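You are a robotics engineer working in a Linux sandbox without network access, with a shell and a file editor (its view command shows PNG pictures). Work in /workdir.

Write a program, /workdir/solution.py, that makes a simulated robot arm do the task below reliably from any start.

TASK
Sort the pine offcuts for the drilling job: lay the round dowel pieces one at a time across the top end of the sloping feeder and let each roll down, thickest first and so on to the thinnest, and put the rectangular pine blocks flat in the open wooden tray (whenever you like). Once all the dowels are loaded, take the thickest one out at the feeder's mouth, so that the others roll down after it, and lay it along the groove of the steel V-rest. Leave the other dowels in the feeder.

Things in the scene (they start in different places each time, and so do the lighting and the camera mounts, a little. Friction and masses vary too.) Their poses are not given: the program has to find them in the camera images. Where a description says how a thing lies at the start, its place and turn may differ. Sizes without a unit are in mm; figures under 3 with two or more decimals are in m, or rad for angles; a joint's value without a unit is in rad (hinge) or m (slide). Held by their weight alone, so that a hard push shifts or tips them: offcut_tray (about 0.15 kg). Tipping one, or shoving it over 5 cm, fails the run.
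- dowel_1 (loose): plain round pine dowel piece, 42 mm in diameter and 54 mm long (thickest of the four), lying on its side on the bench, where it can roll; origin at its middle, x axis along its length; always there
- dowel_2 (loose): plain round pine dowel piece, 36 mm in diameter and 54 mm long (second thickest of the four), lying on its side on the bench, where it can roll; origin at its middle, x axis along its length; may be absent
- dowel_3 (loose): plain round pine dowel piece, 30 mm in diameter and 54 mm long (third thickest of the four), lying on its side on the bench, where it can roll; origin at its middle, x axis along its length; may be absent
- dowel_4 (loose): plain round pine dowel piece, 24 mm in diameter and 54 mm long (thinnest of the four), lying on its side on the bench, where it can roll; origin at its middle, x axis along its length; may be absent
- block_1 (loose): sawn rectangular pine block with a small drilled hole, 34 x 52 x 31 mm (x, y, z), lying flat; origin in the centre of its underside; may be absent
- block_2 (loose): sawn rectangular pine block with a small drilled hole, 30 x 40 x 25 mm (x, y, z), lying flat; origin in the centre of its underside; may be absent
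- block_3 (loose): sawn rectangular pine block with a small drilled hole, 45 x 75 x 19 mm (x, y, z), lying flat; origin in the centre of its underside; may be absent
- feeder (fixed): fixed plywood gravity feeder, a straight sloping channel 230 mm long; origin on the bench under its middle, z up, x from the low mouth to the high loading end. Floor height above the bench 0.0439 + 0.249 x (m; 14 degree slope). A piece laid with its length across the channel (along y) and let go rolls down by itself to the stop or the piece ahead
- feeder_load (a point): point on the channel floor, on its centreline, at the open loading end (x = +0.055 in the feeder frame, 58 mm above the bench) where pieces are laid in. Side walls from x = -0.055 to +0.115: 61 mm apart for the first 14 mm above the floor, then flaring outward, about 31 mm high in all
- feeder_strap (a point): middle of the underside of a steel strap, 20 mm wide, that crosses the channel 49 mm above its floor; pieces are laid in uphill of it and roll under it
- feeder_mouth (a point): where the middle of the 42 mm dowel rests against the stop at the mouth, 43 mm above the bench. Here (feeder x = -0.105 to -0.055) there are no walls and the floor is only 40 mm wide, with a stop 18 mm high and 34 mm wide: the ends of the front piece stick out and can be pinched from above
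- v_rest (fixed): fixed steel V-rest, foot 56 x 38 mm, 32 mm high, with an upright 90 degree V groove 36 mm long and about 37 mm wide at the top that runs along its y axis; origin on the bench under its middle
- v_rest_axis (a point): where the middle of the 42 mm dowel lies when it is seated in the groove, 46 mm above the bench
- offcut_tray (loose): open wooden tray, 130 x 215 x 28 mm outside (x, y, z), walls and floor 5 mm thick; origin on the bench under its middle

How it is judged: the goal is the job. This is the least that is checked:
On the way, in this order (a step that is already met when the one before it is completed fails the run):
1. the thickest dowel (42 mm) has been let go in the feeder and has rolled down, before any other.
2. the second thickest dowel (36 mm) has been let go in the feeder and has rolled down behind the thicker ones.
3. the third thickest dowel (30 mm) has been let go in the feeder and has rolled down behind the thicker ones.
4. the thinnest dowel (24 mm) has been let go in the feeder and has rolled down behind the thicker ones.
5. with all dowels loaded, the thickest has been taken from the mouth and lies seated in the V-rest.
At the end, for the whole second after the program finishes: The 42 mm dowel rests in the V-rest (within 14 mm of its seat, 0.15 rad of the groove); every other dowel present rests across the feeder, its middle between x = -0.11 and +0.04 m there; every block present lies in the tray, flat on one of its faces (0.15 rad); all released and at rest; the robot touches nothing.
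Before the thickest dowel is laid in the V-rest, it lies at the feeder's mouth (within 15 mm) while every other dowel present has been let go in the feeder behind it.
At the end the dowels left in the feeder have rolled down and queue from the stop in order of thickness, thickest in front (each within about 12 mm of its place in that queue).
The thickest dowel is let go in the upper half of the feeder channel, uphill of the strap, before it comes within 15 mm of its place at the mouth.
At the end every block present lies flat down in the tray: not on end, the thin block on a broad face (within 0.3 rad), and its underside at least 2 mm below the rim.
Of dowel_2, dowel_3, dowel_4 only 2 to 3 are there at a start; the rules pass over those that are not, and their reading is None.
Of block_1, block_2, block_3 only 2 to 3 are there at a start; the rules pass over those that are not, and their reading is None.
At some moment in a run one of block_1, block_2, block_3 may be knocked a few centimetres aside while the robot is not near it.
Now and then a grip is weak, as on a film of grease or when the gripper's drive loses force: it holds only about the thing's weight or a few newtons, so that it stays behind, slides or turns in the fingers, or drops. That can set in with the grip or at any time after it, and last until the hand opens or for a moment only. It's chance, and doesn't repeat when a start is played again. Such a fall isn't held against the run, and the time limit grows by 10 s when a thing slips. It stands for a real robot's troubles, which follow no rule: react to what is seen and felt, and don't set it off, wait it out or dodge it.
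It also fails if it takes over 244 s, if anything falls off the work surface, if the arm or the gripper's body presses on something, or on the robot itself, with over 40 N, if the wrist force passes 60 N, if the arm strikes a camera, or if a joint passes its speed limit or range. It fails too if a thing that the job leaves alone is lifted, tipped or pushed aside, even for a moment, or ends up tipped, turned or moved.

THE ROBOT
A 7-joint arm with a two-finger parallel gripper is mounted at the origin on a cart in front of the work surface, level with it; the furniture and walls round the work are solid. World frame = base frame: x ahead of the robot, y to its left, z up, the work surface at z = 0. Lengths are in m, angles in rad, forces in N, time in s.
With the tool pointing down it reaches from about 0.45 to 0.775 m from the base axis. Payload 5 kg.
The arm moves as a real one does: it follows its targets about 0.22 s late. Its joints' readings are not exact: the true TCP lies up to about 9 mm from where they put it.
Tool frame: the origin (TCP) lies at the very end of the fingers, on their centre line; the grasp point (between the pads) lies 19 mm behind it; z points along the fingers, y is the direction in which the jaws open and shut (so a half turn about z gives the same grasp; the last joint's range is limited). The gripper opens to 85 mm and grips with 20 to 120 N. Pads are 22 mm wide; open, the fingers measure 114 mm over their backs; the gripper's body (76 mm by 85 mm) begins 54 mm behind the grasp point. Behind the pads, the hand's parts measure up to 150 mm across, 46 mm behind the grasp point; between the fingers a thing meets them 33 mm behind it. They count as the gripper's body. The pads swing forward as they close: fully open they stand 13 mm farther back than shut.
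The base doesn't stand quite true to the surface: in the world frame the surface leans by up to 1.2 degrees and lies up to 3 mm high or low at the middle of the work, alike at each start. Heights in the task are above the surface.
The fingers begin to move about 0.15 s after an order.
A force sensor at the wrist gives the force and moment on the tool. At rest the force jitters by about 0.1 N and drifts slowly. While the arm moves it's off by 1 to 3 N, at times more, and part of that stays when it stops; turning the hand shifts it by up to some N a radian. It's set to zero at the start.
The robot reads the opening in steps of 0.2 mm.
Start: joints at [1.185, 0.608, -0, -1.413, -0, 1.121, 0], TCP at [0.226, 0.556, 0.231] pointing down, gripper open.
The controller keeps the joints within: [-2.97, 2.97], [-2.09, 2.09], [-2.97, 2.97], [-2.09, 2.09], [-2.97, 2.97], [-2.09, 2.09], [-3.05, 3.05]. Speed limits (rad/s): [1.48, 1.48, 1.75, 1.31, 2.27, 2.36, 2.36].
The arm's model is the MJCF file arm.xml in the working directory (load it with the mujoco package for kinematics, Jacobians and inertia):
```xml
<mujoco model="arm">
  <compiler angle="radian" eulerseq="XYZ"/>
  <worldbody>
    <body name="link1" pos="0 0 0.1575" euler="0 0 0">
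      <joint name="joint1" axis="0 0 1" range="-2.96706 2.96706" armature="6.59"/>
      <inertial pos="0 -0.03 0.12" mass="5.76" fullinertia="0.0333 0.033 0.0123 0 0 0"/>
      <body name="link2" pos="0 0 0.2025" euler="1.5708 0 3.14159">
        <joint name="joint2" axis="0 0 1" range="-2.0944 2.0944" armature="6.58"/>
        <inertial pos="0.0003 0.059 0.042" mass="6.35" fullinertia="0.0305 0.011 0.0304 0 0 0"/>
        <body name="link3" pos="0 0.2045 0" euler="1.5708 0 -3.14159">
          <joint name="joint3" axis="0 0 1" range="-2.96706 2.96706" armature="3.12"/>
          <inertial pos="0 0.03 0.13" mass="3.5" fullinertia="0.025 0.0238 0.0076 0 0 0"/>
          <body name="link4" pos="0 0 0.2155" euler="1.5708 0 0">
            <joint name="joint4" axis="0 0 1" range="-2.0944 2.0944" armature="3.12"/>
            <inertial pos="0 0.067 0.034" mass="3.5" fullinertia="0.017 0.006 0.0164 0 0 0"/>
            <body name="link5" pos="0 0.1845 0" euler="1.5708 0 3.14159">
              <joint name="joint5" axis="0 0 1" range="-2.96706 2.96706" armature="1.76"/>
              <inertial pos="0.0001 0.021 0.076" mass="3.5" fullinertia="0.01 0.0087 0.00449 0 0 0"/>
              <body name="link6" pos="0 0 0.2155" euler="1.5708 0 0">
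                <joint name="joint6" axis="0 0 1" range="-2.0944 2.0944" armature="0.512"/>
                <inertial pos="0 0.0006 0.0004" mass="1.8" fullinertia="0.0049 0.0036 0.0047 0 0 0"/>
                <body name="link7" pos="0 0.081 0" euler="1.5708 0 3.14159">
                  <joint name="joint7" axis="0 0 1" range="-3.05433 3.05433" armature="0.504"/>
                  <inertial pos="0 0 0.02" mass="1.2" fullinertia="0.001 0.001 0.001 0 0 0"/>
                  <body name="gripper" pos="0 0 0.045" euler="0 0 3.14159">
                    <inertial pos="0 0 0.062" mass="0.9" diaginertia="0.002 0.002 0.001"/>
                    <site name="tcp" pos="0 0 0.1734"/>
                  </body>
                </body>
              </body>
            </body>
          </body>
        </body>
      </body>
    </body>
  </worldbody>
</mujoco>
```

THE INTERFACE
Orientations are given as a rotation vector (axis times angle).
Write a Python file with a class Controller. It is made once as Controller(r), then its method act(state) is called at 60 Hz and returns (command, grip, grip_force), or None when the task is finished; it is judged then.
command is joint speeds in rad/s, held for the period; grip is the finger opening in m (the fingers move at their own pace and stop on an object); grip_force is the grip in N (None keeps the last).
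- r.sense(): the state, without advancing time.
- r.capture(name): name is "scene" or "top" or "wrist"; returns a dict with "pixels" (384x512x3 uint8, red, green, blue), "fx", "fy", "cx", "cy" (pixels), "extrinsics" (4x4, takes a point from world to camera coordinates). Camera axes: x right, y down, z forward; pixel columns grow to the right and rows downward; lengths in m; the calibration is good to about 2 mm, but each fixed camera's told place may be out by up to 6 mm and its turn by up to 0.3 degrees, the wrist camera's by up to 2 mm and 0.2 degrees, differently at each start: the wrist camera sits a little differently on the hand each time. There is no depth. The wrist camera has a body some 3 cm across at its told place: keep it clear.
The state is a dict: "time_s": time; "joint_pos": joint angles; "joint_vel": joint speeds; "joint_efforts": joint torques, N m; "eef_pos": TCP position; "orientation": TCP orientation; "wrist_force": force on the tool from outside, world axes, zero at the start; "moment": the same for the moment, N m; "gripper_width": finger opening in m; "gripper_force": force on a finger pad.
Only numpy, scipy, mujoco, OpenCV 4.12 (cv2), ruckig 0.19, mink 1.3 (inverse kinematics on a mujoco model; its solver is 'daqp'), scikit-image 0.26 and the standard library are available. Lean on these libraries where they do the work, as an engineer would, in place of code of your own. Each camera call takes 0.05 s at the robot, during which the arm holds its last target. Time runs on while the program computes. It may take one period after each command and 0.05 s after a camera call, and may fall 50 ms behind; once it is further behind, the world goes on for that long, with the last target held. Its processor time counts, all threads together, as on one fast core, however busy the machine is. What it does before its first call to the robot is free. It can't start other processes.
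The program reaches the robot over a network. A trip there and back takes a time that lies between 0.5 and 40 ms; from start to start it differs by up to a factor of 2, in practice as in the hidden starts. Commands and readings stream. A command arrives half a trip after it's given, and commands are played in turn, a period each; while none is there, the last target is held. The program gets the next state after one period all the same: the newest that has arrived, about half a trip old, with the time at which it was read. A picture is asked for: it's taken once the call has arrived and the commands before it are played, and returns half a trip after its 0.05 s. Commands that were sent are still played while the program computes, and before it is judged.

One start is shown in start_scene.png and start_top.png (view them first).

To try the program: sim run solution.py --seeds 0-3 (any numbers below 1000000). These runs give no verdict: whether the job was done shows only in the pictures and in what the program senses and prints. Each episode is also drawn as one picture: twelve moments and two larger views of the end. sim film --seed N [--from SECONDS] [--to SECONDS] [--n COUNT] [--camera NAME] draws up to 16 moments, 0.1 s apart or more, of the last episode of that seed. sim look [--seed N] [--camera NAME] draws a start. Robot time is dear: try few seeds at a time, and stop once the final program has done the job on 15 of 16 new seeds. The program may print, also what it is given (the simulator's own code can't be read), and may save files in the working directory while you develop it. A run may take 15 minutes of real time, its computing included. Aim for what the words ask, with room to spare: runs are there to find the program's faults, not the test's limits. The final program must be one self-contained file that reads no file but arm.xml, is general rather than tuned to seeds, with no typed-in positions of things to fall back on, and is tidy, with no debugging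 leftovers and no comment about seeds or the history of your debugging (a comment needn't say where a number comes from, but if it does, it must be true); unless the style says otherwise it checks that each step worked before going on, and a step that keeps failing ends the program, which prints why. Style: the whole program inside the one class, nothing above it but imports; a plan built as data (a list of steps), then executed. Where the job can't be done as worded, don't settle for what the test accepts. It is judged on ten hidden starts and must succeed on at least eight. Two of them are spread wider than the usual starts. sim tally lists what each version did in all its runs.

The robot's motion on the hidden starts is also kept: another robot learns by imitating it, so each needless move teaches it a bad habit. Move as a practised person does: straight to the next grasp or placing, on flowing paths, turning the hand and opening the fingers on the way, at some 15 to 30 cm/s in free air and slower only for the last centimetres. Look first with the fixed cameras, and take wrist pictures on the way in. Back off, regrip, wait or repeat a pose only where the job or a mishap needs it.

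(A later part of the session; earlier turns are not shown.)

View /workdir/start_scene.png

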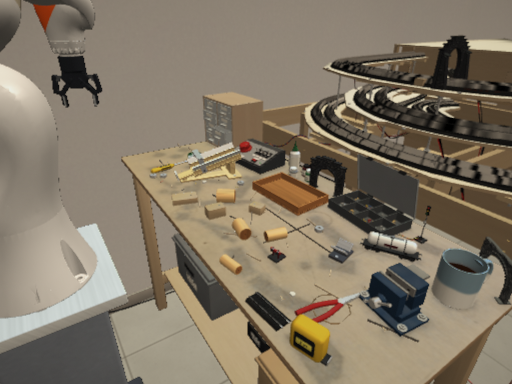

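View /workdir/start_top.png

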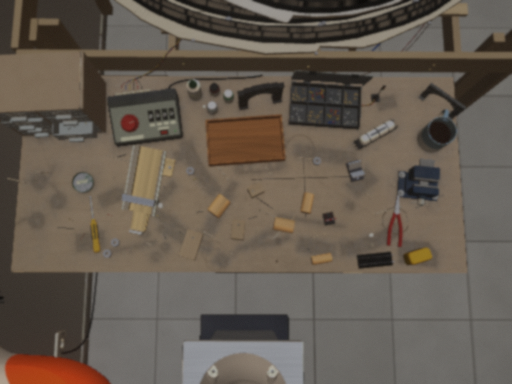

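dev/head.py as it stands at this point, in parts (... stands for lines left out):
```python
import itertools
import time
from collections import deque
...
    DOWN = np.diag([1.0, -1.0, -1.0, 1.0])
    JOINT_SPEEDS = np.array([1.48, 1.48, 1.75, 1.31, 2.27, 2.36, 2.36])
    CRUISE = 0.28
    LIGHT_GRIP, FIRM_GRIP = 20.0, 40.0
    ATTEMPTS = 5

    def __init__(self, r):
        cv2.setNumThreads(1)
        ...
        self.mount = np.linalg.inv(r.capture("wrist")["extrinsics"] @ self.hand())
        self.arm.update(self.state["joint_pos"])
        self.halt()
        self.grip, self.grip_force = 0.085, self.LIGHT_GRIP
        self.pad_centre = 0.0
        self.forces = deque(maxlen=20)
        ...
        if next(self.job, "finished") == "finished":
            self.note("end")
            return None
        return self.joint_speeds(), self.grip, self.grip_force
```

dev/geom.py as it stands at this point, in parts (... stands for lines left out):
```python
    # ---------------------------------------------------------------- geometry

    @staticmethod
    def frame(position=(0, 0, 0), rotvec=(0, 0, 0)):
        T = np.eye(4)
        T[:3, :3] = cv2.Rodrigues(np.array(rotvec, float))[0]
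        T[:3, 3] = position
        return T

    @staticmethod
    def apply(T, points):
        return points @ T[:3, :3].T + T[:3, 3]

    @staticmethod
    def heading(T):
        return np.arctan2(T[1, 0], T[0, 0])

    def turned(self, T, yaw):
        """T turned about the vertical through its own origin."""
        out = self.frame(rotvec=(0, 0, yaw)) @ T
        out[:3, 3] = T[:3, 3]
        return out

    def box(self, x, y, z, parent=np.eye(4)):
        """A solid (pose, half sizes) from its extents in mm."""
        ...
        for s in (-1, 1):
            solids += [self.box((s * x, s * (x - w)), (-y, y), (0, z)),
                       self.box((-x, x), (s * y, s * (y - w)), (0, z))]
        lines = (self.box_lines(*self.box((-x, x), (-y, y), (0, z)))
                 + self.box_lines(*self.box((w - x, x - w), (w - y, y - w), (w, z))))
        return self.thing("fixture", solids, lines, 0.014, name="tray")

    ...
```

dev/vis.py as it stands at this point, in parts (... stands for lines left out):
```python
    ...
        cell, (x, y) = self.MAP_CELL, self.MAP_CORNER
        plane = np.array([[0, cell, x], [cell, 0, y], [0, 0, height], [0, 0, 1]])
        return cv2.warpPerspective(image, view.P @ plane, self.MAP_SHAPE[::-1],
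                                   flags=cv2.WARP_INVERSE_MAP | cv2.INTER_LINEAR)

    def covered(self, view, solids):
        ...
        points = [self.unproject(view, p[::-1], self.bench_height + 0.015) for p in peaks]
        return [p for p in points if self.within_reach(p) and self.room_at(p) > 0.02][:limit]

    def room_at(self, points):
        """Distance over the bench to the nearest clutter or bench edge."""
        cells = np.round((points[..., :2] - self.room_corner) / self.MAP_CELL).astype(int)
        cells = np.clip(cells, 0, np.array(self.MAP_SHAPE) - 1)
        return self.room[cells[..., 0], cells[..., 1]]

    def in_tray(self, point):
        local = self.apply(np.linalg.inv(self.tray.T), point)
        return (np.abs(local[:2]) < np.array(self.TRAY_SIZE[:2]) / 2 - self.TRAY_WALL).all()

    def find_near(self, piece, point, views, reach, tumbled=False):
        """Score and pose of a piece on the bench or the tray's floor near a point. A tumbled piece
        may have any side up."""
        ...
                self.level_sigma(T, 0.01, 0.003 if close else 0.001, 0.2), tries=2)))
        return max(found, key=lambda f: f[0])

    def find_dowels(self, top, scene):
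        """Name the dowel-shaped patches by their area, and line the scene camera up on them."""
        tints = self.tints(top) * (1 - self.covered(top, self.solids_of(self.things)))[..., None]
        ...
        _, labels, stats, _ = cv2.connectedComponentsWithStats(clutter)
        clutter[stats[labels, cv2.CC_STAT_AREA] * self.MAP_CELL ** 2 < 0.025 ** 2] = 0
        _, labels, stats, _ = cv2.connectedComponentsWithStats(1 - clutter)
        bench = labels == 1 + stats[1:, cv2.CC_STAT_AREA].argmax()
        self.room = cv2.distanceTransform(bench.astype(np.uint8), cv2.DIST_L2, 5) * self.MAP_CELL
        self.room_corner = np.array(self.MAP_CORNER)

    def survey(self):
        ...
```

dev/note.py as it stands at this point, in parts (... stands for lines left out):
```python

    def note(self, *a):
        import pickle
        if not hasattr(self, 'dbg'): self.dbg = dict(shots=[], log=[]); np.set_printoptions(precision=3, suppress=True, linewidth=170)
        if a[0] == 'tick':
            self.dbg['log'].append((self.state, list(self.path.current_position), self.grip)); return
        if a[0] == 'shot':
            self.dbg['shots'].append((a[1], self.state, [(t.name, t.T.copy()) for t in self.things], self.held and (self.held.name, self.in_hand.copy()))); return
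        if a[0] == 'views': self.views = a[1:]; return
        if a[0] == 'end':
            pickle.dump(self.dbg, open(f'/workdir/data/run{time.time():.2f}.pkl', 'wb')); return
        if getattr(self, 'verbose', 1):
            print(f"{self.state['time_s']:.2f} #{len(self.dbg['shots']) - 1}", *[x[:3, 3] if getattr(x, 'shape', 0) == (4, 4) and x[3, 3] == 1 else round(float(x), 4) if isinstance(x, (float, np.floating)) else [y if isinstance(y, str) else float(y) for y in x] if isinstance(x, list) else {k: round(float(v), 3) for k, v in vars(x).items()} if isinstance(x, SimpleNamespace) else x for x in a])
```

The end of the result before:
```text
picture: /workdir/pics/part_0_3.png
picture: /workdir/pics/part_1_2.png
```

View /workdir/pics/part_0_3.png

View /workdir/pics/part_1_2.png

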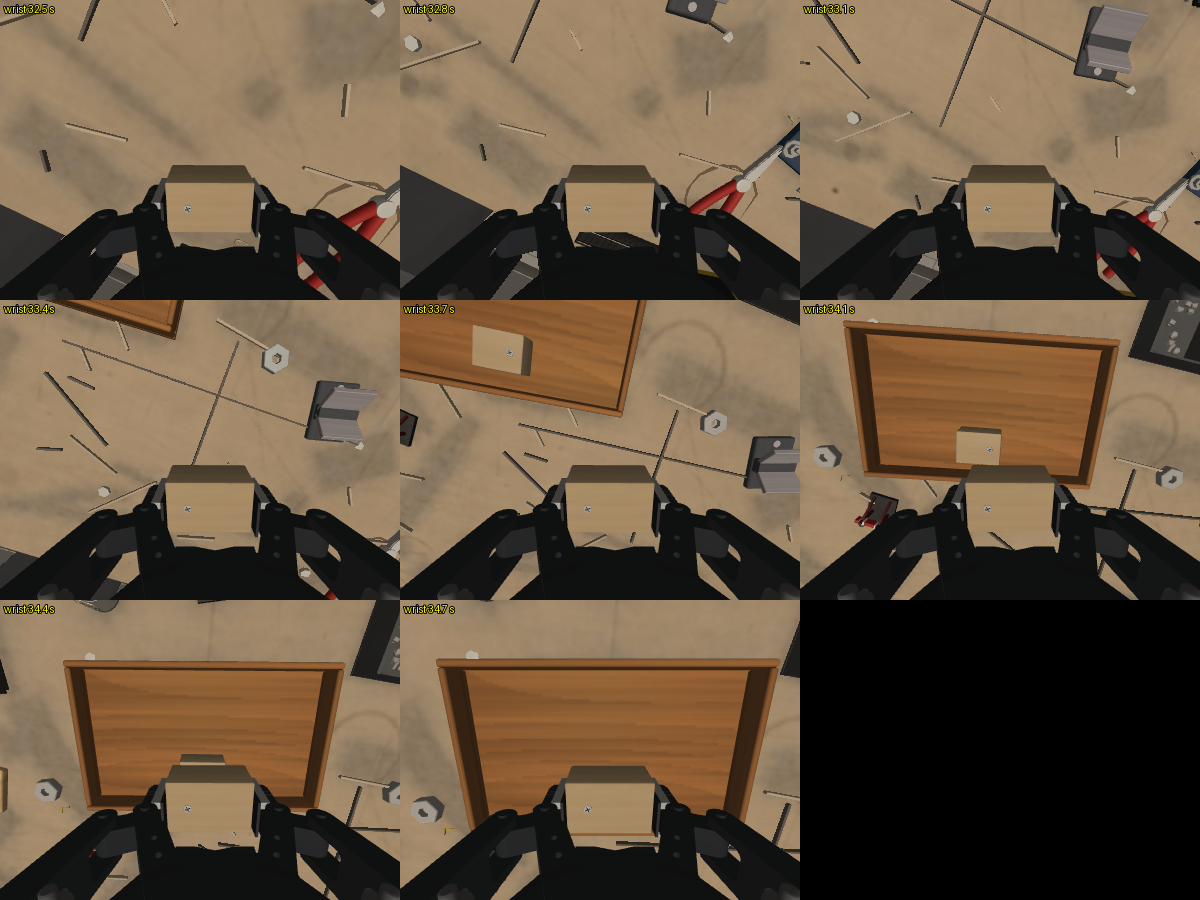

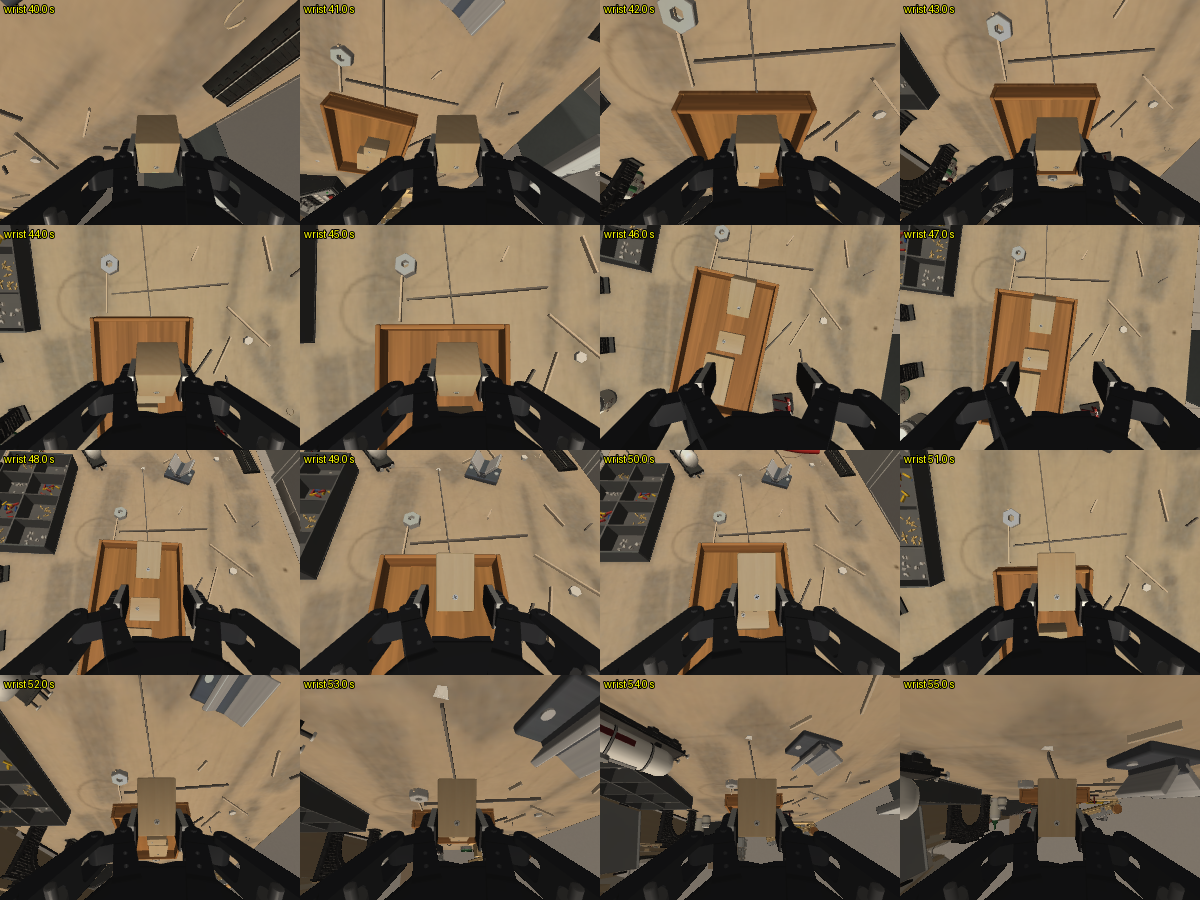

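```bash
cd /workdir; python - <<'E'
s=open('dev/head.py').read()
s=s.replace("    LIGHT_GRIP, FIRM_GRIP = 20.0, 40.0\n","    GRIP_FORCE = 22.0\n").replace("self.grip, self.grip_force = 0.085, self.LIGHT_GRIP","self.grip = 0.085").replace("self.grip, self.grip_force","self.grip, self.GRIP_FORCE")
s=s.replace("    ATTEMPTS = 5\n","    MAX_TILT = 0.9\n    ATTEMPTS = 5\n")
open('dev/head.py','w').write(s)

s=open('dev/geom.py').read()
s=s.replace("self.box((-x, x), (-y, y), (0, z)))\n","self.box((-x, x), (-y, y), (1.5, z + 1.5)))\n").replace("(w - y, y - w), (w, z))))","(w - y, y - w), (w + 1.5, z + 1.5))))")
open('dev/geom.py','w').write(s)

s=open('dev/vis.py').read()
s=s.replace("flags=cv2.WARP_INVERSE_MAP | cv2.INTER_LINEAR)","flags=cv2.WARP_INVERSE_MAP | cv2.INTER_LINEAR, borderMode=cv2.BORDER_REPLICATE)")
s=s.replace('''    def room_at(self, points):
        """Distance over the bench to the nearest clutter or bench edge."""''','''    def room_at(self, points, edge=True):
        """Distance over the bench to the nearest clutter or, if that counts, the bench's edge."""''').replace("return self.room[cells[..., 0], cells[..., 1]]","return self.room[int(edge), cells[..., 0], cells[..., 1]]")
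s=s.replace('''        bench = labels == 1 + stats[1:, cv2.CC_STAT_AREA].argmax()
        self.room = cv2.distanceTransform(bench.astype(np.uint8), cv2.DIST_L2, 5) * self.MAP_CELL
''','''        bare = (labels == 1 + stats[1:, cv2.CC_STAT_AREA].argmax()).astype(np.uint8)
        bench = cv2.fillConvexPoly(np.zeros_like(bare), cv2.convexHull(cv2.findNonZero(bare)), 1)
        beyond = 1 - cv2.erode(bench, np.ones((9, 9)))
        self.room = np.array([cv2.distanceTransform(free, cv2.DIST_L2, 5) * self.MAP_CELL
                              for free in (bare | beyond, bare)])
''')
a=s.index('    def find_near');b=s.index('    def find_dowels')
s=s[:a]+'''    def find_near(self, piece, point, views, reach, stances=((0, 0, 0),), lean=0.0):
        """Score and pose of a piece that rests on the bench or the tray's floor near a point, in
        one of these stances (rotation vectors) and at any heading."""
        floor = self.tray.T[2, 3] + self.TRAY_WALL if self.in_tray(point) else self.bench_height
        close = views[0].name == "wrist"
        found = []
        for stance in stances:
            T = self.frame(point, stance)
            T[2, 3] = floor + self.rest_height(piece, T)
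            symmetry = np.pi if lean else 0 if piece.kind == "dowel" and any(stance) else np.pi / 2
            found.append((yield from self.search(
                piece, self.turns(T, symmetry, 0.125 if close else 0.19),
                self.grid(reach, 0.0025 if close else 0.003), views,
                self.level_sigma(T, 0.01, 0.003 if close else 0.001, 0.2, lean), tries=2)))
        return max(found, key=lambda f: f[0])

'''+s[b:]
open('dev/vis.py','w').write(s)

s=open('dev/plan.py').read()
def rep(a,b):
    global s
    assert a in s,a
    s=s.replace(a,b)
def cut(a,b,new):
    global s
    i=s.index(a);j=s.index(b,i);s=s[:i]+new+s[j:]
rep('''            slot = yield from self.free_slot()
            yield from self.put(self.tray, lambda: self.hand_to_lay(self.tray.T @ slot), opening=0.008)
''','''            views = [self.look("scene"), self.look("top")] if self.stowed() else []
            self.lift()
            yield from self.follow_stowed(views)
            slot = yield from self.free_slot()
            yield from self.put(self.tray, lambda: self.hand_to_lay(self.tray.T @ slot), opening=0.008)
''')
rep('''            if dowel in self.queue:
                self.queue.remove(dowel)
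                for k''','''            if dowel in self.queue:
                self.aim(self.frame(0.045 * self.channel()[:3, 2]) @ self.commanded(), 0.2)
                yield from self.until(lambda: self.remaining() < 0.025)
                self.queue.remove(dowel)
                for k''')
rep('''        known = len(self.blocks)
''','''        yield from self.follow_stowed(views)
        for step in self.plan:
            if step.action == self.stow and not self.still_stowed(step.piece, views):
                step.piece.lost, step.done = True, False
                raise RuntimeError(f"the {step.piece.name} has left its place")
        known = len(self.blocks)
''')
rep('''    def channel_pose(self''','''    def channel(self):
        return self.feeder.T @ self.feeder.channel

    def channel_pose(self''')
s=s.replace("self.apply(self.feeder.T @ self.feeder.channel,","self.apply(self.channel(),").replace("(self.feeder.T @ self.feeder.channel)[","self.channel()[").replace("hand = self.feeder.T @ self.feeder.channel @","hand = self.channel() @")
rep('''    def rolled_down(self''','''    def stowed(self):
        return [b for b in self.others(None) if b.kind == "block" and self.in_tray(b.T[:3, 3])]

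    def rolled_down(self''')
cut('    def find_lost','    def relocate','''    def find_lost(self, piece, views):
        """The best match for a piece that may have gone anywhere and have any side up."""
        hints = [(p, 0.024) for view in views for p in self.spots(view, piece.kind, 3, True)]
        hints.sort(key=lambda hint: np.linalg.norm(hint[0] - piece.T[:3, 3]))
        hints.insert(min(len(hints), 1), (piece.T[:3, 3], 0.06))
        quarter = np.pi / 2
        tumbled = [(0, quarter, 0)] + [(quarter, 0, 0)] * (piece.kind == "block")
        found = []
        for stances, (point, reach) in itertools.product(([(0, 0, 0)], tumbled), hints):
            found.append((yield from self.find_near(piece, point, views, reach, stances)))
            if found[-1][0] > 0.74:
                return found[-1]
        if piece.kind == "dowel":
            found.append((yield from self.find_in_channel(piece, views[-1], np.linspace(-0.45, 0.45, 7))))
            T = self.seat_pose()
            found.append((yield from self.search(piece, [T], self.grid(0.012, 0.002), views,
                                                 self.level_sigma(T, 0.005, 0.002, 0.1, 0.05))))
        point = max(found, key=lambda f: f[0])[1][:3, 3]
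        if self.distance(point[None], self.solids_of(self.others(piece))).min() < piece.radius:
            leaning = [(0, 0.3, 0), (0, 0.6, 0)] + [(0.3, 0, 0), (0.6, 0, 0)] * (piece.kind == "block")
            score, T = yield from self.find_near(piece, point, views, 0.015, leaning, lean=0.15)
            found.append((score - 0.05, T))
        return max(found, key=lambda f: f[0])

    def pale(self, view, points, solids):
        """Of points inside the tray: which are in sight, and which of those show pine, not tray."""
        uv = self.project(view, points)[None]
        seen = (self.sample(view.clear, uv)[0] > 0.99) & ~self.hidden(points, view.eye, solids)
        red, _, blue = np.log((self.sample(view.pixels, uv)[0] + 8.0) / (view.bench + 8)).T
        return seen, seen & (red - blue < 0.3) & (red > -0.7)

    def still_stowed(self, block, views):
        face = self.grid(0.008, 0.004) + block.T[:3, 3] + (0, 0, self.rest_height(block, block.T))
        seen, pale = np.sum([self.pale(view, face, view.screens) for view in views], axis=(0, 2))
        return pale >= 0.5 * seen

    def follow_stowed(self, views):
        """Pine where the tray should be bare means that a stowed block was knocked: find it anew."""
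        x, y = np.meshgrid(np.linspace(-0.051, 0.051, 18), np.linspace(-0.093, 0.093, 32))
        points = self.apply(self.tray.T, np.stack([x.ravel(), y.ravel(), np.full(x.size, 0.02)], 1))
        for view in views if self.stowed() else ():
            margin = 0.004 if view.name == "wrist" else 0.008
            known = [solid for b in self.stowed() for solid in self.placed(b.T, b.solids, margin)]
            if self.held is not None:
                known += self.placed(view.hand @ self.in_hand, self.held.solids, margin)
            beyond = view.eye + (points - view.eye) * (view.eye[2] - self.tray.T[2, 3]) / (view.eye[2] - points[:, 2:])
            stray = self.pale(view, points, view.screens)[1] & ~self.hidden(beyond, view.eye, known)
            self.note("stray", view.name, stray.sum())
            if stray.sum() >= 8:
                found = []
                for block in self.stowed():
                    moved = 0.15 * (not self.still_stowed(block, views))
                    score, T = yield from self.find_near(block, points[stray].mean(0), [view], 0.036)
                    found.append((score + moved, T, block))
                score, T, block = max(found, key=lambda f: f[0])
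                self.note("followed", block.name, score, T)
                if score > 0.55:
                    block.T = T

''')
cut('    def clearance','    def level_axes','''    def clearance(self, cloud, hand, way, skip, enough):
        """The least gap between these hand points and anything but one thing, here and on the way
        in. Gives up once it is less than enough."""
        solids = self.solids_of([t for t in self.others(skip)
                                 if np.linalg.norm(t.T[:2, 3] - hand[:2, 3]) < t.radius + 0.13])
        gap = np.inf
        for back in (0, 0.02, 0.04):
            points = self.apply(hand, cloud) - back * way
            over = points[:, 2] - self.bench_height - self.CLUTTER_HEIGHT
            gap = min(gap, np.hypot(self.room_at(points, edge=False), np.maximum(over, 0)).min())
            if solids:
                gap = min(gap, self.distance(points[over < 0.09], solids).min(initial=np.inf))
            if gap < enough:
                break
        return gap

    def reachable(self, hand):
        wrist = hand[:3, 3] - 0.2994 * hand[:3, 2]
        return (0.425 < np.linalg.norm(wrist - (0, 0, 0.36)) < 0.8 and -hand[2, 2] > np.cos(self.MAX_TILT)
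                and abs(self.coordinates(hand)[3] - np.arctan2(wrist[1], wrist[0])) < 2.88)

''')
rep("(0, -self.pad_centre, depth + self.setback(grasp.width))","(0, -self.pad_centre, depth + self.setback(grasp.width))\n        hand[:3, 3] += grasp.shift * np.array([np.cos(yaw), np.sin(yaw), 0])")
cut('        standing = not self.lies_well','    def choose_grasp','''        standing = not self.lies_well(piece, piece.T)
        axes = self.level_axes(piece)
        for axis, turn, slack in itertools.product(axes, (-np.pi / 2, np.pi / 2), (0.022, 0.012)):
            width, length = piece.size[axis], piece.size[axes.sum() - axis]
            by_ends = piece.kind == "dowel" and axis == 0
            cost = 0.5 * (slack < 0.02) + 20 * abs(piece.T[2, axis]) * (piece.kind == "block" or by_ends)
            cost += 8 * (by_ends != (piece in self.queue)) if piece.kind == "dowel" else 50 * width
            if standing:
                ways = [(0, pitch, 0) for pitch in (-0.75, 0.75)]
            elif piece.kind == "dowel" and not by_ends:
                ways = [(roll, 0, shift) for roll in (0, -0.12, 0.12, -0.25, 0.25) for shift in (0, -0.01, 0.01)]
            else:
                shifts = (0,) if by_ends else np.linspace(-1, 1, 5) * (length / 2 - 0.009)
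                ways = [(0, 0, shift) for shift in shifts] + [(0, pitch, 0) for pitch in (-0.25, 0.25, -0.45, 0.45)]
            for roll, pitch, shift in ways:
                yield cost + 6 * abs(roll + pitch) + 80 * abs(shift), SimpleNamespace(
                    axis=axis, turn=turn, roll=roll, pitch=pitch, shift=shift, width=width,
                    opening=min(width + slack, 0.085))

''')
cut('        options = []\n        for cost, grasp in self.grasp_options','        self.note("grasp"','''        options = []
        for cost, grasp in self.grasp_options(piece):
            yaw = self.near_azimuth(self.grasp_yaw(piece, grasp), piece.T)
            turning = abs(yaw - self.path.current_position[3]) + (0 if next_yaw is None else abs(yaw - next_yaw))
            options.append((cost + 0.4 * turning, grasp))
        best_gap, best = 0.0, None
        for _, grasp in sorted(options, key=lambda o: o[0]):
            hand = self.grasp_pose(piece, grasp)
            if hand is not None and self.reachable(hand):
                gap = self.clearance(self.hand_cloud(grasp.opening), hand, hand[:3, 2], piece, best_gap)
                if gap > best_gap + 0.0005:
                    best_gap, best = gap, grasp
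                if gap > 0.005:
                    break
            yield from self.share_time()
''')
rep('''        closing = piece.T[:3, grasp.axis]
        yaw = np.arctan2(closing[1], closing[0]) + grasp.turn
''','''        yaw = self.grasp_yaw(piece, grasp)
''')
rep('''    def grasp_pose(self''','''    @staticmethod
    def grasp_yaw(piece, grasp):
        return np.arctan2(piece.T[1, grasp.axis], piece.T[0, grasp.axis]) + grasp.turn

    def grasp_pose(self''')
rep('''    def hand_cloud(self''','''    @functools.cache
    def hand_cloud(self''')
cut('''    def coordinates(self''','    def aim(self','''    @staticmethod
    def near_azimuth(yaw, T):
        """Yaw counted from the arm's own direction, which keeps the last joint in its range."""
        azimuth = np.arctan2(T[1, 3], T[0, 3])
        return azimuth + (yaw - azimuth + np.pi) % (2 * np.pi) - np.pi

    def coordinates(self, hand):
        yaw, roll, pitch = Rotation.from_matrix((hand @ self.DOWN)[:3, :3]).as_euler("ZXY")
        return np.array([*hand[:3, 3], self.near_azimuth(yaw, hand), roll, pitch])

''')
cut('    def free_slot','    def clear_spot','''    def load_cloud(self):
        """Points on the held piece and on the fingers as they let it go, in the tool frame."""
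        fingers = self.hand_cloud(round(self.held_width, 3) + 0.008)
        return np.vstack([self.apply(self.in_hand, self.held.points), fingers[fingers[:, 2] > -0.04]])

    def free_slot(self):
        """A pose in the tray's frame for the held block, packed towards one end of the tray."""
        height, stowed = self.TRAY_WALL + self.lying_height(), self.stowed()
        to_tray = np.linalg.inv(self.tray.T)
        first = (stowed[0].T if stowed else self.hand())[:3, 3]
        end, near = np.sign(self.apply(to_tray, first)[1]), np.sign(to_tray[0, 3])
        cloud, low = self.hand_cloud(round(self.held_width, 3) + 0.008), self.load_cloud()
        solids = self.solids_of([self.tray] + stowed)[1:]
        options = []
        for yaw in (0, np.pi / 2):
            hand = self.hand_to_lay(self.tray.T @ self.frame((0, 0, height), (0, 0, yaw)))
            turning = abs(self.coordinates(hand)[3] - self.path.current_position[3])
            options += [(-end * y - 0.5 * near * x + 0.03 * turning, (x, y, height), yaw, hand)
                        for x in np.linspace(-0.036, 0.036, 7) for y in np.linspace(-0.072, 0.072, 19)]
        for margin in (0.009, 0.004):
            for _, place, yaw, centred in sorted(options, key=lambda o: o[0]):
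                hand = self.frame(self.tray.T[:3, :2] @ place[:2]) @ centred
                if (all(self.distance(self.apply(hand, points), solids).min() > margin for points in (low[::5], low))
                        and self.reachable(hand)
                        and self.clearance(cloud, hand, self.way_down(hand), None, 0.003) >= 0.003):
                    return self.frame(place, (0, 0, yaw))
                yield from self.share_time()
        raise RuntimeError("there is no room left in the tray")

''')
rep("self.clearance(cloud, hand, self.way_down(hand), None, 0.003) >= 0.003","self.clearance(cloud, hand, self.way_down(hand), self.tray, margin) >= margin")
rep("merit = np.minimum(room, 0.065) - 0.08 *","merit = np.minimum(room, 0.08) - 0.08 *")
cut('    def pick(self','        width = yield from self.close_fingers','''    def pick(self, piece, next_yaw):
        """Sweep to a piece, correcting the aim from two pictures on the way in, and grip it."""
        for early in (True, False):
            grasp = yield from self.choose_grasp(piece, next_yaw)
            goal = self.grasp_pose(piece, grasp)
            standoff = 2 * self.rest_height(piece, piece.T) + (0.03 if early else 0.003)
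            yield from self.approach(goal, goal[:3, 2], standoff, 0.04, grasp.opening)
            if early:
                yield from self.until(lambda: self.check is None and self.in_view(piece.T[:3, 3], 0.07))
            else:
                yield from self.until(self.nearly_there)
            before = piece.T
            yield from self.sight_piece(piece, self.look("wrist"), 0.01 if piece.sighted else 0.024)
        if np.linalg.norm((piece.T - before)[:2, 3]) > 0.01 or piece.T[:3, grasp.axis] @ before[:3, grasp.axis] < 0.97:
            raise RuntimeError(f"the {piece.name} has moved")
        if (yield from self.descend(self.grasp_pose(piece, grasp), 0.0, 5.0)) > 0.006:
            yield from self.back_off(0.05)
            raise RuntimeError(f"the fingers were stopped above the {piece.name}")
''')
cut('        way_out = self.channel()','        width = self.state["gripper_width"]\n        self.let_go','''
    def put(self, fixture, target, opening):
        """Carry the held piece to the hand pose target(), set it down by feel and withdraw."""
        seen = not fixture
        goal = target()
        for early in (True, False):
            if not self.reachable(goal):
                raise RuntimeError(f"the hand cannot get the {self.held.name} to its place")
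            yield from self.approach(goal, self.way_down(goal), 0.05 if early else 0.034, 0.012)
            yield from self.until((lambda: self.in_view(goal[:3, 3], 0.0)) if early else self.nearly_there)
            view = self.look("wrist")
            if fixture:
                seen |= yield from self.sight(fixture, view, 0.006 if fixture.sighted else 0.018)
            yield from self.sight_held(view)
            goal = target()
            if fixture is self.tray:
                yield from self.follow_stowed([view])
                solids = self.solids_of(self.stowed())
                if solids and self.distance(self.apply(goal, self.load_cloud()), solids).min() < 0.001:
                    raise RuntimeError("the chosen place in the tray is taken")
            if fixture is self.feeder and not self.fit_for_feeder():
                raise RuntimeError(f"the {self.held.name} has turned in the fingers")
        if not seen:
            raise RuntimeError(f"the {fixture.name} is not to be seen")
        if (yield from self.descend(goal, 0.006, 2.5)) > 0.009:
            yield from self.back_off(0.05)
            raise RuntimeError(f"the {self.held.name} was stopped above its place")
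''')
rep("piece, self.held, self.grip_force = self.held, None, self.LIGHT_GRIP","piece, self.held = self.held, None")
cut('    def aim(self','    def halt','''    def aim(self, hand, speed=CRUISE, rise_first=False):
        """Head for a new goal; the motion under way blends into it."""
        self.line = None
        self.path.target_position = self.coordinates(hand)
        modes = [ruckig.Synchronization.Time] * 6
        if rise_first:
            modes[2] = ruckig.Synchronization.No
        self.path.per_dof_synchronization = modes
        way = np.subtract(self.path.target_position[:3], self.path.current_position[:3])
        share = (np.abs(way).max() + 1e-9) / (np.linalg.norm(way) + 1e-9)
        self.path.max_velocity = [speed * share] * 3 + [1.6, 0.7, 0.7]

    def glide(self):
        """Once near the line of approach, move the aim down it ever more slowly. It passes the
        standoff only when the hand is on the line."""
        line = self.line
        height, off = self.on_line(self.commanded())
        if line.gap is None:
            if off > 0.025:
                return
            line.gap = max(height - 0.1 * abs(self.path.current_velocity[2]), line.standoff)
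        floor = line.stop if off < 0.003 else line.standoff + off
        speed = np.clip(line.creep + 4 * (line.gap - 0.003), line.creep, 0.16)
        line.gap = max(line.gap - speed * self.DT, min(floor, line.gap))
        self.path.target_position = self.coordinates(self.frame(-line.gap * line.way) @ line.goal)
        self.path.per_dof_synchronization = [ruckig.Synchronization.No] * 6
        self.path.max_velocity = [0.22] * 3 + self.path.max_velocity[3:]

''')
rep('''        """Put the target where the hand is now."""
''','''        """Put the target where the hand is now, which takes the pressure off a contact."""
''')
rep("max() / 0.85","max() / 0.75")
cut('    def hover(self','    def travel','''    @staticmethod
    def way_down(hand):
        """The most nearly downward direction that runs along the faces of the pads."""
        way = hand[2, 1] * hand[:3, 1] - (0, 0, 1)
        return way / np.linalg.norm(way)

    def lift(self):
        """Start straight up, if the hand is too low to move aside. Returns the height that is clear."""
        start = self.commanded()
        clear, way = self.safe_height(start[:3, 3], start[:3, 3]), self.way_down(start)
        if start[2, 3] < clear - 0.02:
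            self.aim(self.frame(way * (clear + 0.02 - start[2, 3]) / way[2]) @ start, 0.22)
        return clear

''')
cut('    def travel','    def descend','''    def travel(self, goal, opening=None):
        """Up, over and down to a goal in one sweep. Returns once the last leg is under way."""
        start, end = self.commanded()[:3, 3], goal[:3, 3]
        clear = self.lift()
        yield from self.until(lambda: self.path.current_position[2] >= clear - 0.02)
        over = goal.copy()
        over[2, 3] = max(end[2], self.safe_height(start, end))
        self.aim(over, rise_first=over[2, 3] > self.path.current_position[2])
        if opening:
            yield from self.until(lambda: self.hand()[2, 3] > min(clear, over[2, 3]) - 0.025)
            self.grip = opening
        yield from self.until(lambda: self.safe_height(self.commanded()[:3, 3], end) < end[2] + 0.003
                              or self.remaining() < 0.02)
        self.aim(goal, rise_first=end[2] > self.path.current_position[2])

    def on_line(self, hand):
        """A hand pose's height along the line of approach, and its miss of that line, turn included."""
        offset = (self.line.goal - hand)[:3, 3]
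        height = offset @ self.line.way
        turn = np.linalg.norm(cv2.Rodrigues(self.line.goal[:3, :3].T @ hand[:3, :3])[0])
        return height, np.linalg.norm(offset - height * self.line.way) + 0.06 * turn

    def approach(self, goal, way, standoff, creep, opening=None):
        """Sweep over to a goal's line of approach and glide down it as far as the standoff. A small
        correction to the present goal only shifts the line."""
        if self.line and self.line.gap is not None and np.hypot(*self.on_line(goal)) < 0.025:
            gap = max(self.line.gap + (goal - self.line.goal)[:3, 3] @ way, standoff)
            self.grip = opening or self.grip
        else:
            rise = self.safe_height(goal[:3, 3], goal[:3, 3]) - goal[2, 3]
            yield from self.travel(self.frame(-way * max(standoff + 0.015, rise / -way[2])) @ goal, opening)
            gap = None
        self.line = SimpleNamespace(goal=goal, way=way, gap=gap, standoff=standoff, stop=standoff, creep=creep)

    def in_view(self, point, lowest):
        """Whether a point is near and in the wrist picture above the fingers, or as good as it gets."""
        x, y, z = self.apply(np.linalg.inv(self.hand() @ self.mount), point)
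        _, off = self.on_line(self.hand())
        return off < 0.015 or off < 0.11 and abs(x) < 0.55 * z and -0.5 * z < y < lowest * z

    def nearly_there(self):
        height, off = self.on_line(self.hand())
        return off < 0.02 and height < self.line.standoff + 0.045

''')
rep("down, line = goal[:3, 2], self.line\n","down, line = self.line.way, self.line\n")
rep("push, self.off_line(self.hand(), goal) * 1000)","push)")
rep("self.aim(self.commanded() @ self.frame((0, 0, -distance)), 0.22)","self.aim(self.frame(-distance * self.way_down(self.commanded())) @ self.commanded(), 0.22)")
rep("Start straight back along the fingers;","Start back along the pads;")
rep("yield from self.travel(pose, 0.01)\n            self.grip = 0.07\n","yield from self.travel(pose, 0.07)\n")
rep('''        above = self.commanded()
        above[2, 3] = max''','''        above = self.from_coordinates([*self.path.current_position[:4], 0, 0])
        above[2, 3] = max''')
rep("        aside = self.commanded()\n","        aside = above.copy()\n")
open('dev/plan.py','w').write(s)

s=open('dev/note.py').read()
s=s.replace("self.dbg = dict(shots=[], log=[]);","self.dbg = dict(shots=[], log=[]); self.fh = open(f'/workdir/data/run{time.time():.2f}.pkl', 'wb', buffering=0);")
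s=s.replace("self.dbg['log'].append((self.state, list(self.path.current_position), self.grip)); return","self.fh.write(pickle.dumps(('log', (self.state, list(self.path.current_position), self.grip)))); return")
s=s.replace("self.dbg['shots'].append((a[1], self.state, [(t.name, t.T.copy()) for t in self.things], self.held and (self.held.name, self.in_hand.copy()))); return","self.dbg['shots'].append(0); self.fh.write(pickle.dumps(('shots', (a[1], self.state, [(t.name, t.T.copy()) for t in self.things], self.held and (self.held.name, self.in_hand.copy()))))); return")
s=s.replace("pickle.dump(self.dbg, open(f'/workdir/data/run{time.time():.2f}.pkl', 'wb')); return","return")
s=s.replace("f'/workdir/data/run{time.time():.2f}.pkl', 'wb', buffering=0","f'/workdir/data/run{time.time():.2f}.pkl' if type(self.robot).__name__ != 'Fake' else '/dev/null', 'wb', buffering=0")
open('dev/note.py','w').write(s)
E
sed -i 's/^import itertools/import functools\nimport itertools/' dev/head.py
cat > dev/go.sh <<'E'
cd /workdir; bash dev/build.sh; rm -f data/run1*; sim run ${2:-debug.py} --seeds $1 > /tmp/out_$1.txt 2>&1
python - $1 <<'P'
import sys,glob,os,pickle,re
txt=open(f'/tmp/out_{sys.argv[1]}.txt').read()
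seeds=[int(s) for s in re.findall(r'^seed (\d+): ',txt,re.M)];fs=sorted(glob.glob('data/run1*.pkl'))
for s,f in zip(seeds,fs):
    D=dict(log=[],shots=[]);h=open(f,'rb')
    try:
        while 1: k,v=pickle.load(h);D[k].append(v)
    except Exception: pass
    pickle.dump(D,open(f'data/r{s}.pkl','wb'));os.remove(f)
P
E
python dev/plot.py data/r1.pkl 0 30; time bash dev/go.sh 1-3; grep -vE " (held|sight|size|gripped|widths|tray|feeder|V-rest) |mm dowel 0" /tmp/out_1-3.txt
```

```text
seed 1: ran (59.32 s, 0.91 s of it while the program computed)
  peaks (forces smoothed over 0.04 s; joint_speed as a share of its limit): {'wrist_N': 34.32, 'joint_speed': 0.69}
  printed:
    0.05 #1 block 75 mm block 0.6646 [ 0.479 -0.198  0.009]
    0.05 #1 block 40 mm block 0.5452 [ 0.531 -0.096  0.013]
    0.05 #1 step load 42 mm dowel
    0.05 #1 grasp {'axis': 1.0, 'turn': -1.571, 'roll': 0.0, 'pitch': 0.0, 'shift': 0.0, 'width': 0.042, 'opening': 0.064} 0.0434
    2.52 #2 grasp {'axis': 1.0, 'turn': -1.571, 'roll': 0.0, 'pitch': 0.0, 'shift': 0.0, 'width': 0.042, 'opening': 0.064} 0.0431
    3.67 #3 descend 1.4055 0.4618
    6.86 #5 descend -0.3349 12.6063
    7.33 #5 step load 36 mm dowel
    7.33 #5 grasp {'axis': 1.0, 'turn': -1.571, 'roll': 0.0, 'pitch': 0.0, 'shift': 0.0, 'width': 0.036, 'opening': 0.058} 0.0329
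    8.15 #6 rolled 0.7448 [-0.001 -0.001 -0.   ]
    8.70 #7 grasp {'axis': 1.0, 'turn': -1.571, 'roll': 0.0, 'pitch': 0.0, 'shift': 0.0, 'width': 0.036, 'opening': 0.058} 0.0323
    9.92 #8 descend 1.4124 -0.1339
    13.42 #10 descend 0.3771 4.7409
    13.88 #10 step load 30 mm dowel
    13.88 #10 grasp {'axis': 1.0, 'turn': -1.571, 'roll': 0.0, 'pitch': 0.0, 'shift': 0.0, 'width': 0.03, 'opening': 0.052} 0.0469
    14.77 #11 rolled 0.4283 [0.136 0.025 0.036]
    14.8 s, load: the 36 mm dowel is not in its place
    14.77 #11 step load 36 mm dowel
    15.98 #12 relocate ['wrist'] 0.6329 [0.48  0.271 0.051] [0. 0. 1.]
    15.98 #12 step load 30 mm dowel
    15.98 #12 grasp {'axis': 1.0, 'turn': -1.571, 'roll': 0.0, 'pitch': 0.0, 'shift': 0.0, 'width': 0.03, 'opening': 0.052} 0.0469
    17.00 #13 grasp {'axis': 1.0, 'turn': -1.571, 'roll': 0.0, 'pitch': 0.0, 'shift': 0.0, 'width': 0.03, 'opening': 0.052} 0.0465
    18.03 #14 descend 1.4277 0.4945
    21.23 #16 descend 0.1838 2.7611
    21.70 #16 step load 24 mm dowel
    21.88 #16 grasp {'axis': 0.0, 'turn': -1.571, 'roll': 0.0, 'pitch': -0.45, 'shift': 0.0, 'width': 0.054, 'opening': 0.076} 0.0187
    22.52 #17 rolled 0.6629 [-0.002 -0.001 -0.   ]
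    23.33 #18 grasp {'axis': 0.0, 'turn': -1.571, 'roll': 0.0, 'pitch': -0.45, 'shift': 0.0, 'width': 0.054, 'opening': 0.076} 0.0192
    24.52 #19 descend 1.479 -0.468
    27.86 #21 descend -1.2386 10.8893
    28.32 #21 grasp {'axis': 1.0, 'turn': 1.571, 'roll': 0.0, 'pitch': 0.0, 'shift': 0.0, 'width': 0.024, 'opening': 0.046} 0.0164
    28.74 #22 grasp {'axis': 1.0, 'turn': 1.571, 'roll': 0.0, 'pitch': 0.0, 'shift': 0.0, 'width': 0.024, 'opening': 0.046} 0.0166
    30.52 #23 descend 1.4677 0.3898
    34.12 #25 descend -0.1963 3.8729
    34.59 #25 step stow 40 mm block
    34.59 #25 grasp {'axis': 0.0, 'turn': 1.571, 'roll': 0.0, 'pitch': 0.0, 'shift': 0.0, 'width': 0.03, 'opening': 0.052} 0.0201
    35.41 #26 rolled 0.7465 [-0.002 -0.001  0.   ]
    36.66 #27 grasp {'axis': 0.0, 'turn': 1.571, 'roll': 0.0, 'pitch': 0.0, 'shift': 0.0, 'width': 0.03, 'opening': 0.052} 0.0178
    37.67 #28 descend 1.3282 0.1008
    40.84 #30 descend -1.9909 2.8171
    41.31 #30 step stow 75 mm block
    41.31 #30 grasp {'axis': 0.0, 'turn': 1.571, 'roll': 0.0, 'pitch': 0.0, 'shift': 0.0, 'width': 0.045, 'opening': 0.067} 0.016
    43.01 #32 wide 0.7646 [ 0.455 -0.16   0.008]
    43.04 #32 grasp {'axis': 1.0, 'turn': -1.571, 'roll': 0.0, 'pitch': 0.0, 'shift': 0.0, 'width': 0.075, 'opening': 0.085} 0.0228
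    45.17 #33 descend 1.3505 1.0372
    45.51 #35 stray scene 0
    45.51 #35 stray top 0
    47.07 #36 stray wrist 522
    47.13 #36 followed 40 mm block 0.3323 [0.638 0.029 0.017]
    47.42 #37 stray wrist 0
    48.57 #37 descend -0.7675 4.0945
    49.03 #37 step seat 42 mm dowel
    49.03 #37 grasp {'axis': 0.0, 'turn': -1.571, 'roll': 0.0, 'pitch': 0.0, 'shift': 0.0, 'width': 0.054, 'opening': 0.076} 0.011
    50.83 #39 grasp {'axis': 0.0, 'turn': -1.571, 'roll': 0.0, 'pitch': 0.0, 'shift': 0.0, 'width': 0.054, 'opening': 0.076} 0.0107
    51.90 #40 descend 1.4806 0.5409
    56.62 #42 descend -0.4031 2.7358
    57.08 #42 step inspect None
    57.70 #45 stray scene 0
    57.70 #45 stray top 0
    57.70 #45 front 0.6044 [ 0.    -0.009 -0.   ]
    Done
seed 2: ran (60.28 s, 1.3 s of it while the program computed)
  peaks (forces smoothed over 0.04 s; joint_speed as a share of its limit): {'wrist_N': 28.62, 'joint_speed': 0.75}
  printed:
    0.05 #1 block 75 mm block 0.7329 [0.407 0.165 0.009]
    0.05 #1 block 52 mm block 0.7007 [ 0.375 -0.242  0.015]
    0.05 #1 block 40 mm block 0.5709 [ 0.488 -0.127  0.013]
    0.05 #1 step load 42 mm dowel
    0.05 #1 grasp {'axis': 1.0, 'turn': -1.571, 'roll': 0.0, 'pitch': 0.0, 'shift': 0.0, 'width': 0.042, 'opening': 0.064} 0.0072
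    3.99 #2 grasp {'axis': 1.0, 'turn': -1.571, 'roll': 0.0, 'pitch': 0.0, 'shift': 0.0, 'width': 0.042, 'opening': 0.064} 0.0072
    5.09 #3 descend 1.3718 0.4328
    8.54 #5 descend 0.4777 5.3443
    9.01 #5 step load 36 mm dowel
    9.01 #5 grasp {'axis': 1.0, 'turn': -1.571, 'roll': 0.0, 'pitch': 0.0, 'shift': 0.0, 'width': 0.036, 'opening': 0.058} 0.0113
    9.82 #6 rolled 0.7569 [-0.002 -0.    -0.001]
    11.03 #7 grasp {'axis': 1.0, 'turn': -1.571, 'roll': 0.0, 'pitch': 0.0, 'shift': 0.0, 'width': 0.036, 'opening': 0.058} 0.0114
    12.12 #8 descend 1.4485 -0.3934
    15.83 #10 descend 1.0671 3.0675
    16.30 #10 step load 24 mm dowel
    16.30 #10 grasp {'axis': 1.0, 'turn': -1.571, 'roll': 0.0, 'pitch': 0.0, 'shift': 0.0, 'width': 0.024, 'opening': 0.046} 0.0411
    17.12 #11 rolled 0.7205 [-0.001 -0.002 -0.   ]
    18.70 #12 grasp {'axis': 1.0, 'turn': -1.571, 'roll': 0.0, 'pitch': 0.0, 'shift': 0.0, 'width': 0.024, 'opening': 0.046} 0.0417
    19.68 #13 descend 1.3926 0.599
    23.85 #15 descend 0.4995 3.6099
    24.32 #15 step stow 75 mm block
    24.32 #15 grasp {'axis': 0.0, 'turn': 1.571, 'roll': 0.0, 'pitch': 0.0, 'shift': 0.0, 'width': 0.045, 'opening': 0.067} 0.0146
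    25.13 #16 rolled 0.6529 [-0.002 -0.    -0.   ]
    25.57 #17 grasp {'axis': 0.0, 'turn': 1.571, 'roll': 0.0, 'pitch': 0.0, 'shift': 0.0, 'width': 0.045, 'opening': 0.067} 0.0081
    27.00 #18 descend 1.3741 -0.0525
    27.8 s, stow: the 75 mm block slipped out
    27.83 #18 step stow 75 mm block
    28.53 #19 relocate ['wrist'] 0.8063 [0.411 0.166 0.008] [0. 0. 1.]
    28.53 #19 grasp {'axis': 0.0, 'turn': 1.571, 'roll': 0.0, 'pitch': 0.0, 'shift': 0.0, 'width': 0.045, 'opening': 0.067} 0.0098
    28.68 #20 grasp {'axis': 0.0, 'turn': 1.571, 'roll': 0.0, 'pitch': 0.0, 'shift': 0.0, 'width': 0.045, 'opening': 0.067} 0.0097
    30.18 #21 descend 1.4491 0.1496
    33.79 #23 descend -0.5082 13.5003
    34.26 #23 step stow 40 mm block
    34.26 #23 grasp {'axis': 1.0, 'turn': -1.571, 'roll': 0.0, 'pitch': 0.0, 'shift': 0.0, 'width': 0.04, 'opening': 0.062} 0.0089
    35.51 #25 grasp {'axis': 1.0, 'turn': -1.571, 'roll': 0.0, 'pitch': 0.0, 'shift': 0.0, 'width': 0.04, 'opening': 0.062} 0.0093
    36.54 #26 descend 1.4988 1.2284
    36.92 #28 stray scene 0
    36.92 #28 stray top 0
    37.96 #29 stray wrist 0
    38.41 #30 stray wrist 0
    39.77 #30 descend -2.0841 9.2405
    40.24 #30 step stow 52 mm block
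    40.24 #30 grasp {'axis': 0.0, 'turn': 1.571, 'roll': 0.0, 'pitch': 0.0, 'shift': 0.0, 'width': 0.034, 'opening': 0.056} 0.0186
    41.73 #32 grasp {'axis': 0.0, 'turn': 1.571, 'roll': 0.0, 'pitch': 0.0, 'shift': 0.0, 'width': 0.034, 'opening': 0.056} 0.0179
    42.76 #33 descend 1.3702 0.7315
    43.14 #35 stray scene 0
    43.14 #35 stray top 0
    44.73 #36 stray wrist 0
    45.11 #37 stray wrist 0
    46.29 #37 descend -1.2987 4.6906
    46.76 #37 step seat 42 mm dowel
    46.76 #37 grasp {'axis': 0.0, 'turn': 1.571, 'roll': 0.0, 'pitch': 0.0, 'shift': 0.0, 'width': 0.054, 'opening': 0.076} 0.006
    48.61 #39 grasp {'axis': 0.0, 'turn': 1.571, 'roll': 0.0, 'pitch': 0.0, 'shift': 0.0, 'width': 0.054, 'opening': 0.076} 0.0056
    49.87 #40 descend 1.2945 0.2587
    50.8 s, seat: the 42 mm dowel slipped out
    50.83 #40 step seat 42 mm dowel
    51.60 #41 relocate ['wrist'] 0.7571 [0.372 0.297 0.042] [ 0. -0.  1.]
    51.60 #41 grasp {'axis': 0.0, 'turn': 1.571, 'roll': 0.0, 'pitch': 0.0, 'shift': 0.0, 'width': 0.054, 'opening': 0.076} 0.0056
    52.09 #42 grasp {'axis': 0.0, 'turn': 1.571, 'roll': 0.0, 'pitch': 0.0, 'shift': 0.0, 'width': 0.054, 'opening': 0.076} 0.0056
    53.21 #43 descend 1.4271 0.4913
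    57.77 #45 descend 1.7372 5.3904
    58.24 #45 step inspect None
    58.88 #48 stray scene 13
    58.88 #48 followed 75 mm block 0.8221 [0.594 0.032 0.015]
    58.88 #48 stray top 0
    58.88 #48 front 0.5865 [-0.004 -0.01   0.   ]
    Done
seed 3: ran (56.72 s, 4.04 s of it while the program computed)
  peaks (forces smoothed over 0.04 s; joint_speed as a share of its limit): {'wrist_N': 34.0, 'joint_speed': 0.75}
  printed:
    0.05 #1 block 52 mm block 0.6954 [ 0.442 -0.3    0.016]
    0.05 #1 block 40 mm block 0.5407 [ 0.552 -0.121  0.012]
    0.05 #1 step load 42 mm dowel
    0.05 #1 grasp {'axis': 1.0, 'turn': -1.571, 'roll': 0.0, 'pitch': 0.0, 'shift': 0.0, 'width': 0.042, 'opening': 0.064} 0.016
    4.03 #2 grasp {'axis': 1.0, 'turn': -1.571, 'roll': 0.0, 'pitch': 0.0, 'shift': 0.0, 'width': 0.042, 'opening': 0.064} 0.0168
    5.15 #3 descend 1.3947 0.9226
    8.68 #5 descend -0.248 12.0277
    9.15 #5 step load 30 mm dowel
    9.15 #5 grasp {'axis': 1.0, 'turn': -1.571, 'roll': 0.0, 'pitch': 0.0, 'shift': 0.0, 'width': 0.03, 'opening': 0.052} 0.0268
    9.97 #6 rolled 0.7399 [-0.002 -0.004 -0.   ]
    11.14 #7 grasp {'axis': 1.0, 'turn': -1.571, 'roll': 0.0, 'pitch': 0.0, 'shift': 0.0, 'width': 0.03, 'opening': 0.052} 0.0264
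    12.18 #8 descend 1.4273 0.9571
    15.91 #10 descend 0.1742 5.0851
    16.38 #10 step load 24 mm dowel
    16.38 #10 grasp {'axis': 1.0, 'turn': -1.571, 'roll': 0.0, 'pitch': 0.0, 'shift': 0.0, 'width': 0.024, 'opening': 0.046} 0.0257
    17.19 #11 rolled 0.5853 [-0.001 -0.001  0.   ]
    17.73 #12 grasp {'axis': 1.0, 'turn': -1.571, 'roll': 0.0, 'pitch': 0.0, 'shift': 0.0, 'width': 0.024, 'opening': 0.046} 0.0219
    18.89 #13 descend 1.4713 0.1774
    22.11 #15 descend -0.1929 5.0803
    22.57 #15 step stow 40 mm block
    22.57 #15 grasp {'axis': 0.0, 'turn': 1.571, 'roll': 0.0, 'pitch': 0.0, 'shift': 0.0, 'width': 0.03, 'opening': 0.052} 0.0254
    23.39 #16 rolled 0.6952 [-0.001 -0.001  0.   ]
    24.56 #17 grasp {'axis': 0.0, 'turn': 1.571, 'roll': 0.0, 'pitch': 0.0, 'shift': 0.0, 'width': 0.03, 'opening': 0.052} 0.0285
    25.56 #18 descend 1.4459 0.2297
    28.54 #20 descend -2.1503 8.2428
    29.01 #20 step stow 52 mm block
    29.01 #20 grasp {'axis': 0.0, 'turn': 1.571, 'roll': 0.0, 'pitch': 0.0, 'shift': 0.0, 'width': 0.034, 'opening': 0.056} 0.011
    30.62 #22 grasp {'axis': 0.0, 'turn': 1.571, 'roll': 0.0, 'pitch': 0.0, 'shift': 0.0, 'width': 0.034, 'opening': 0.056} 0.0069
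    31.67 #23 descend 1.4013 0.7226
    32.05 #25 stray scene 0
    32.05 #25 stray top 36
    32.18 #25 followed 40 mm block 0.8121 [ 0.658 -0.006  0.021]
    34.15 #26 stray wrist 0
    34.55 #27 stray wrist 0
    35.75 #27 descend -1.5684 5.3282
    36.22 #27 step seat 42 mm dowel
    36.22 #27 grasp {'axis': 0.0, 'turn': 1.571, 'roll': 0.0, 'pitch': 0.0, 'shift': 0.0, 'width': 0.054, 'opening': 0.076} 0.0131
    37.55 #29 grasp {'axis': 0.0, 'turn': 1.571, 'roll': 0.0, 'pitch': 0.0, 'shift': 0.0, 'width': 0.054, 'opening': 0.076} 0.0121
    38.72 #30 descend 1.4824 -0.0015
    43.53 #32 descend -0.3455 3.8837
    44.00 #32 step inspect None
    44.62 #35 stray scene 0
    44.62 #35 stray top 0
    44.62 #35 block 75 mm block 0.5994 [ 0.665 -0.451  0.011]
    44.6 s, stow: a block is still on the bench
    44.62 #35 step stow 75 mm block
    44.62 #35 grasp {'axis': 0.0, 'turn': 1.571, 'roll': 0.0, 'pitch': 0.0, 'shift': 0.014, 'width': 0.045, 'opening': 0.067} 0.006
    46.61 #36 wide 0.2732 [ 0.677 -0.362  0.039]
    46.6 s, stow: the 75 mm block is not where it was
    46.61 #36 step stow 75 mm block
    47.69 #37 relocate ['wrist'] 0.3156 [ 0.503 -0.501  0.024] [-1. -0. -0.]
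    47.69 #39 relocate ['scene', 'top'] 0.6032 [ 0.666 -0.452  0.011] [-0.  0.  1.]
    47.69 #39 grasp {'axis': 0.0, 'turn': 1.571, 'roll': 0.0, 'pitch': 0.0, 'shift': 0.014, 'width': 0.045, 'opening': 0.067} 0.006
    49.65 #40 wide 0.3206 [ 0.504 -0.501  0.024]
    49.6 s, stow: the 75 mm block is not where it was
    49.65 #40 step stow 75 mm block
    50.53 #41 relocate ['wrist'] 0.328 [ 0.505 -0.502  0.023] [-1. -0. -0.]
    50.53 #43 relocate ['scene', 'top'] 0.599 [ 0.666 -0.452  0.011] [-0.  0.  1.]
    50.53 #43 grasp {'axis': 0.0, 'turn': 1.571, 'roll': 0.0, 'pitch': 0.0, 'shift': 0.014, 'width': 0.045, 'opening': 0.067} 0.006
    52.38 #44 wide 0.3543 [ 0.505 -0.502  0.024]
    52.4 s, stow: the 75 mm block is not where it was
    52.38 #44 step stow 75 mm block
    53.27 #45 relocate ['wrist'] 0.3251 [ 0.505 -0.502  0.023] [-1. -0. -0.]
    53.27 #47 relocate ['scene', 'top'] 0.5883 [ 0.665 -0.452  0.011] [-0.  0.  1.]
    53.27 #47 grasp {'axis': 0.0, 'turn': 1.571, 'roll': 0.0, 'pitch': 0.0, 'shift': 0.014, 'width': 0.045, 'opening': 0.067} 0.006
    55.42 #48 wide 0.3518 [ 0.505 -0.502  0.023]
    55.4 s, stow: the 75 mm block is not where it was
    Stopped: this step keeps failing
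seed 1 drawn, picture: /workdir/pics/film_25_1.png
seed 2 drawn, picture: /workdir/pics/film_25_2.png
seed 3 drawn, picture: /workdir/pics/film_25_3.png
3 run

real	2m48.420s
user	0m1.145s
sys	0m0.252s
```

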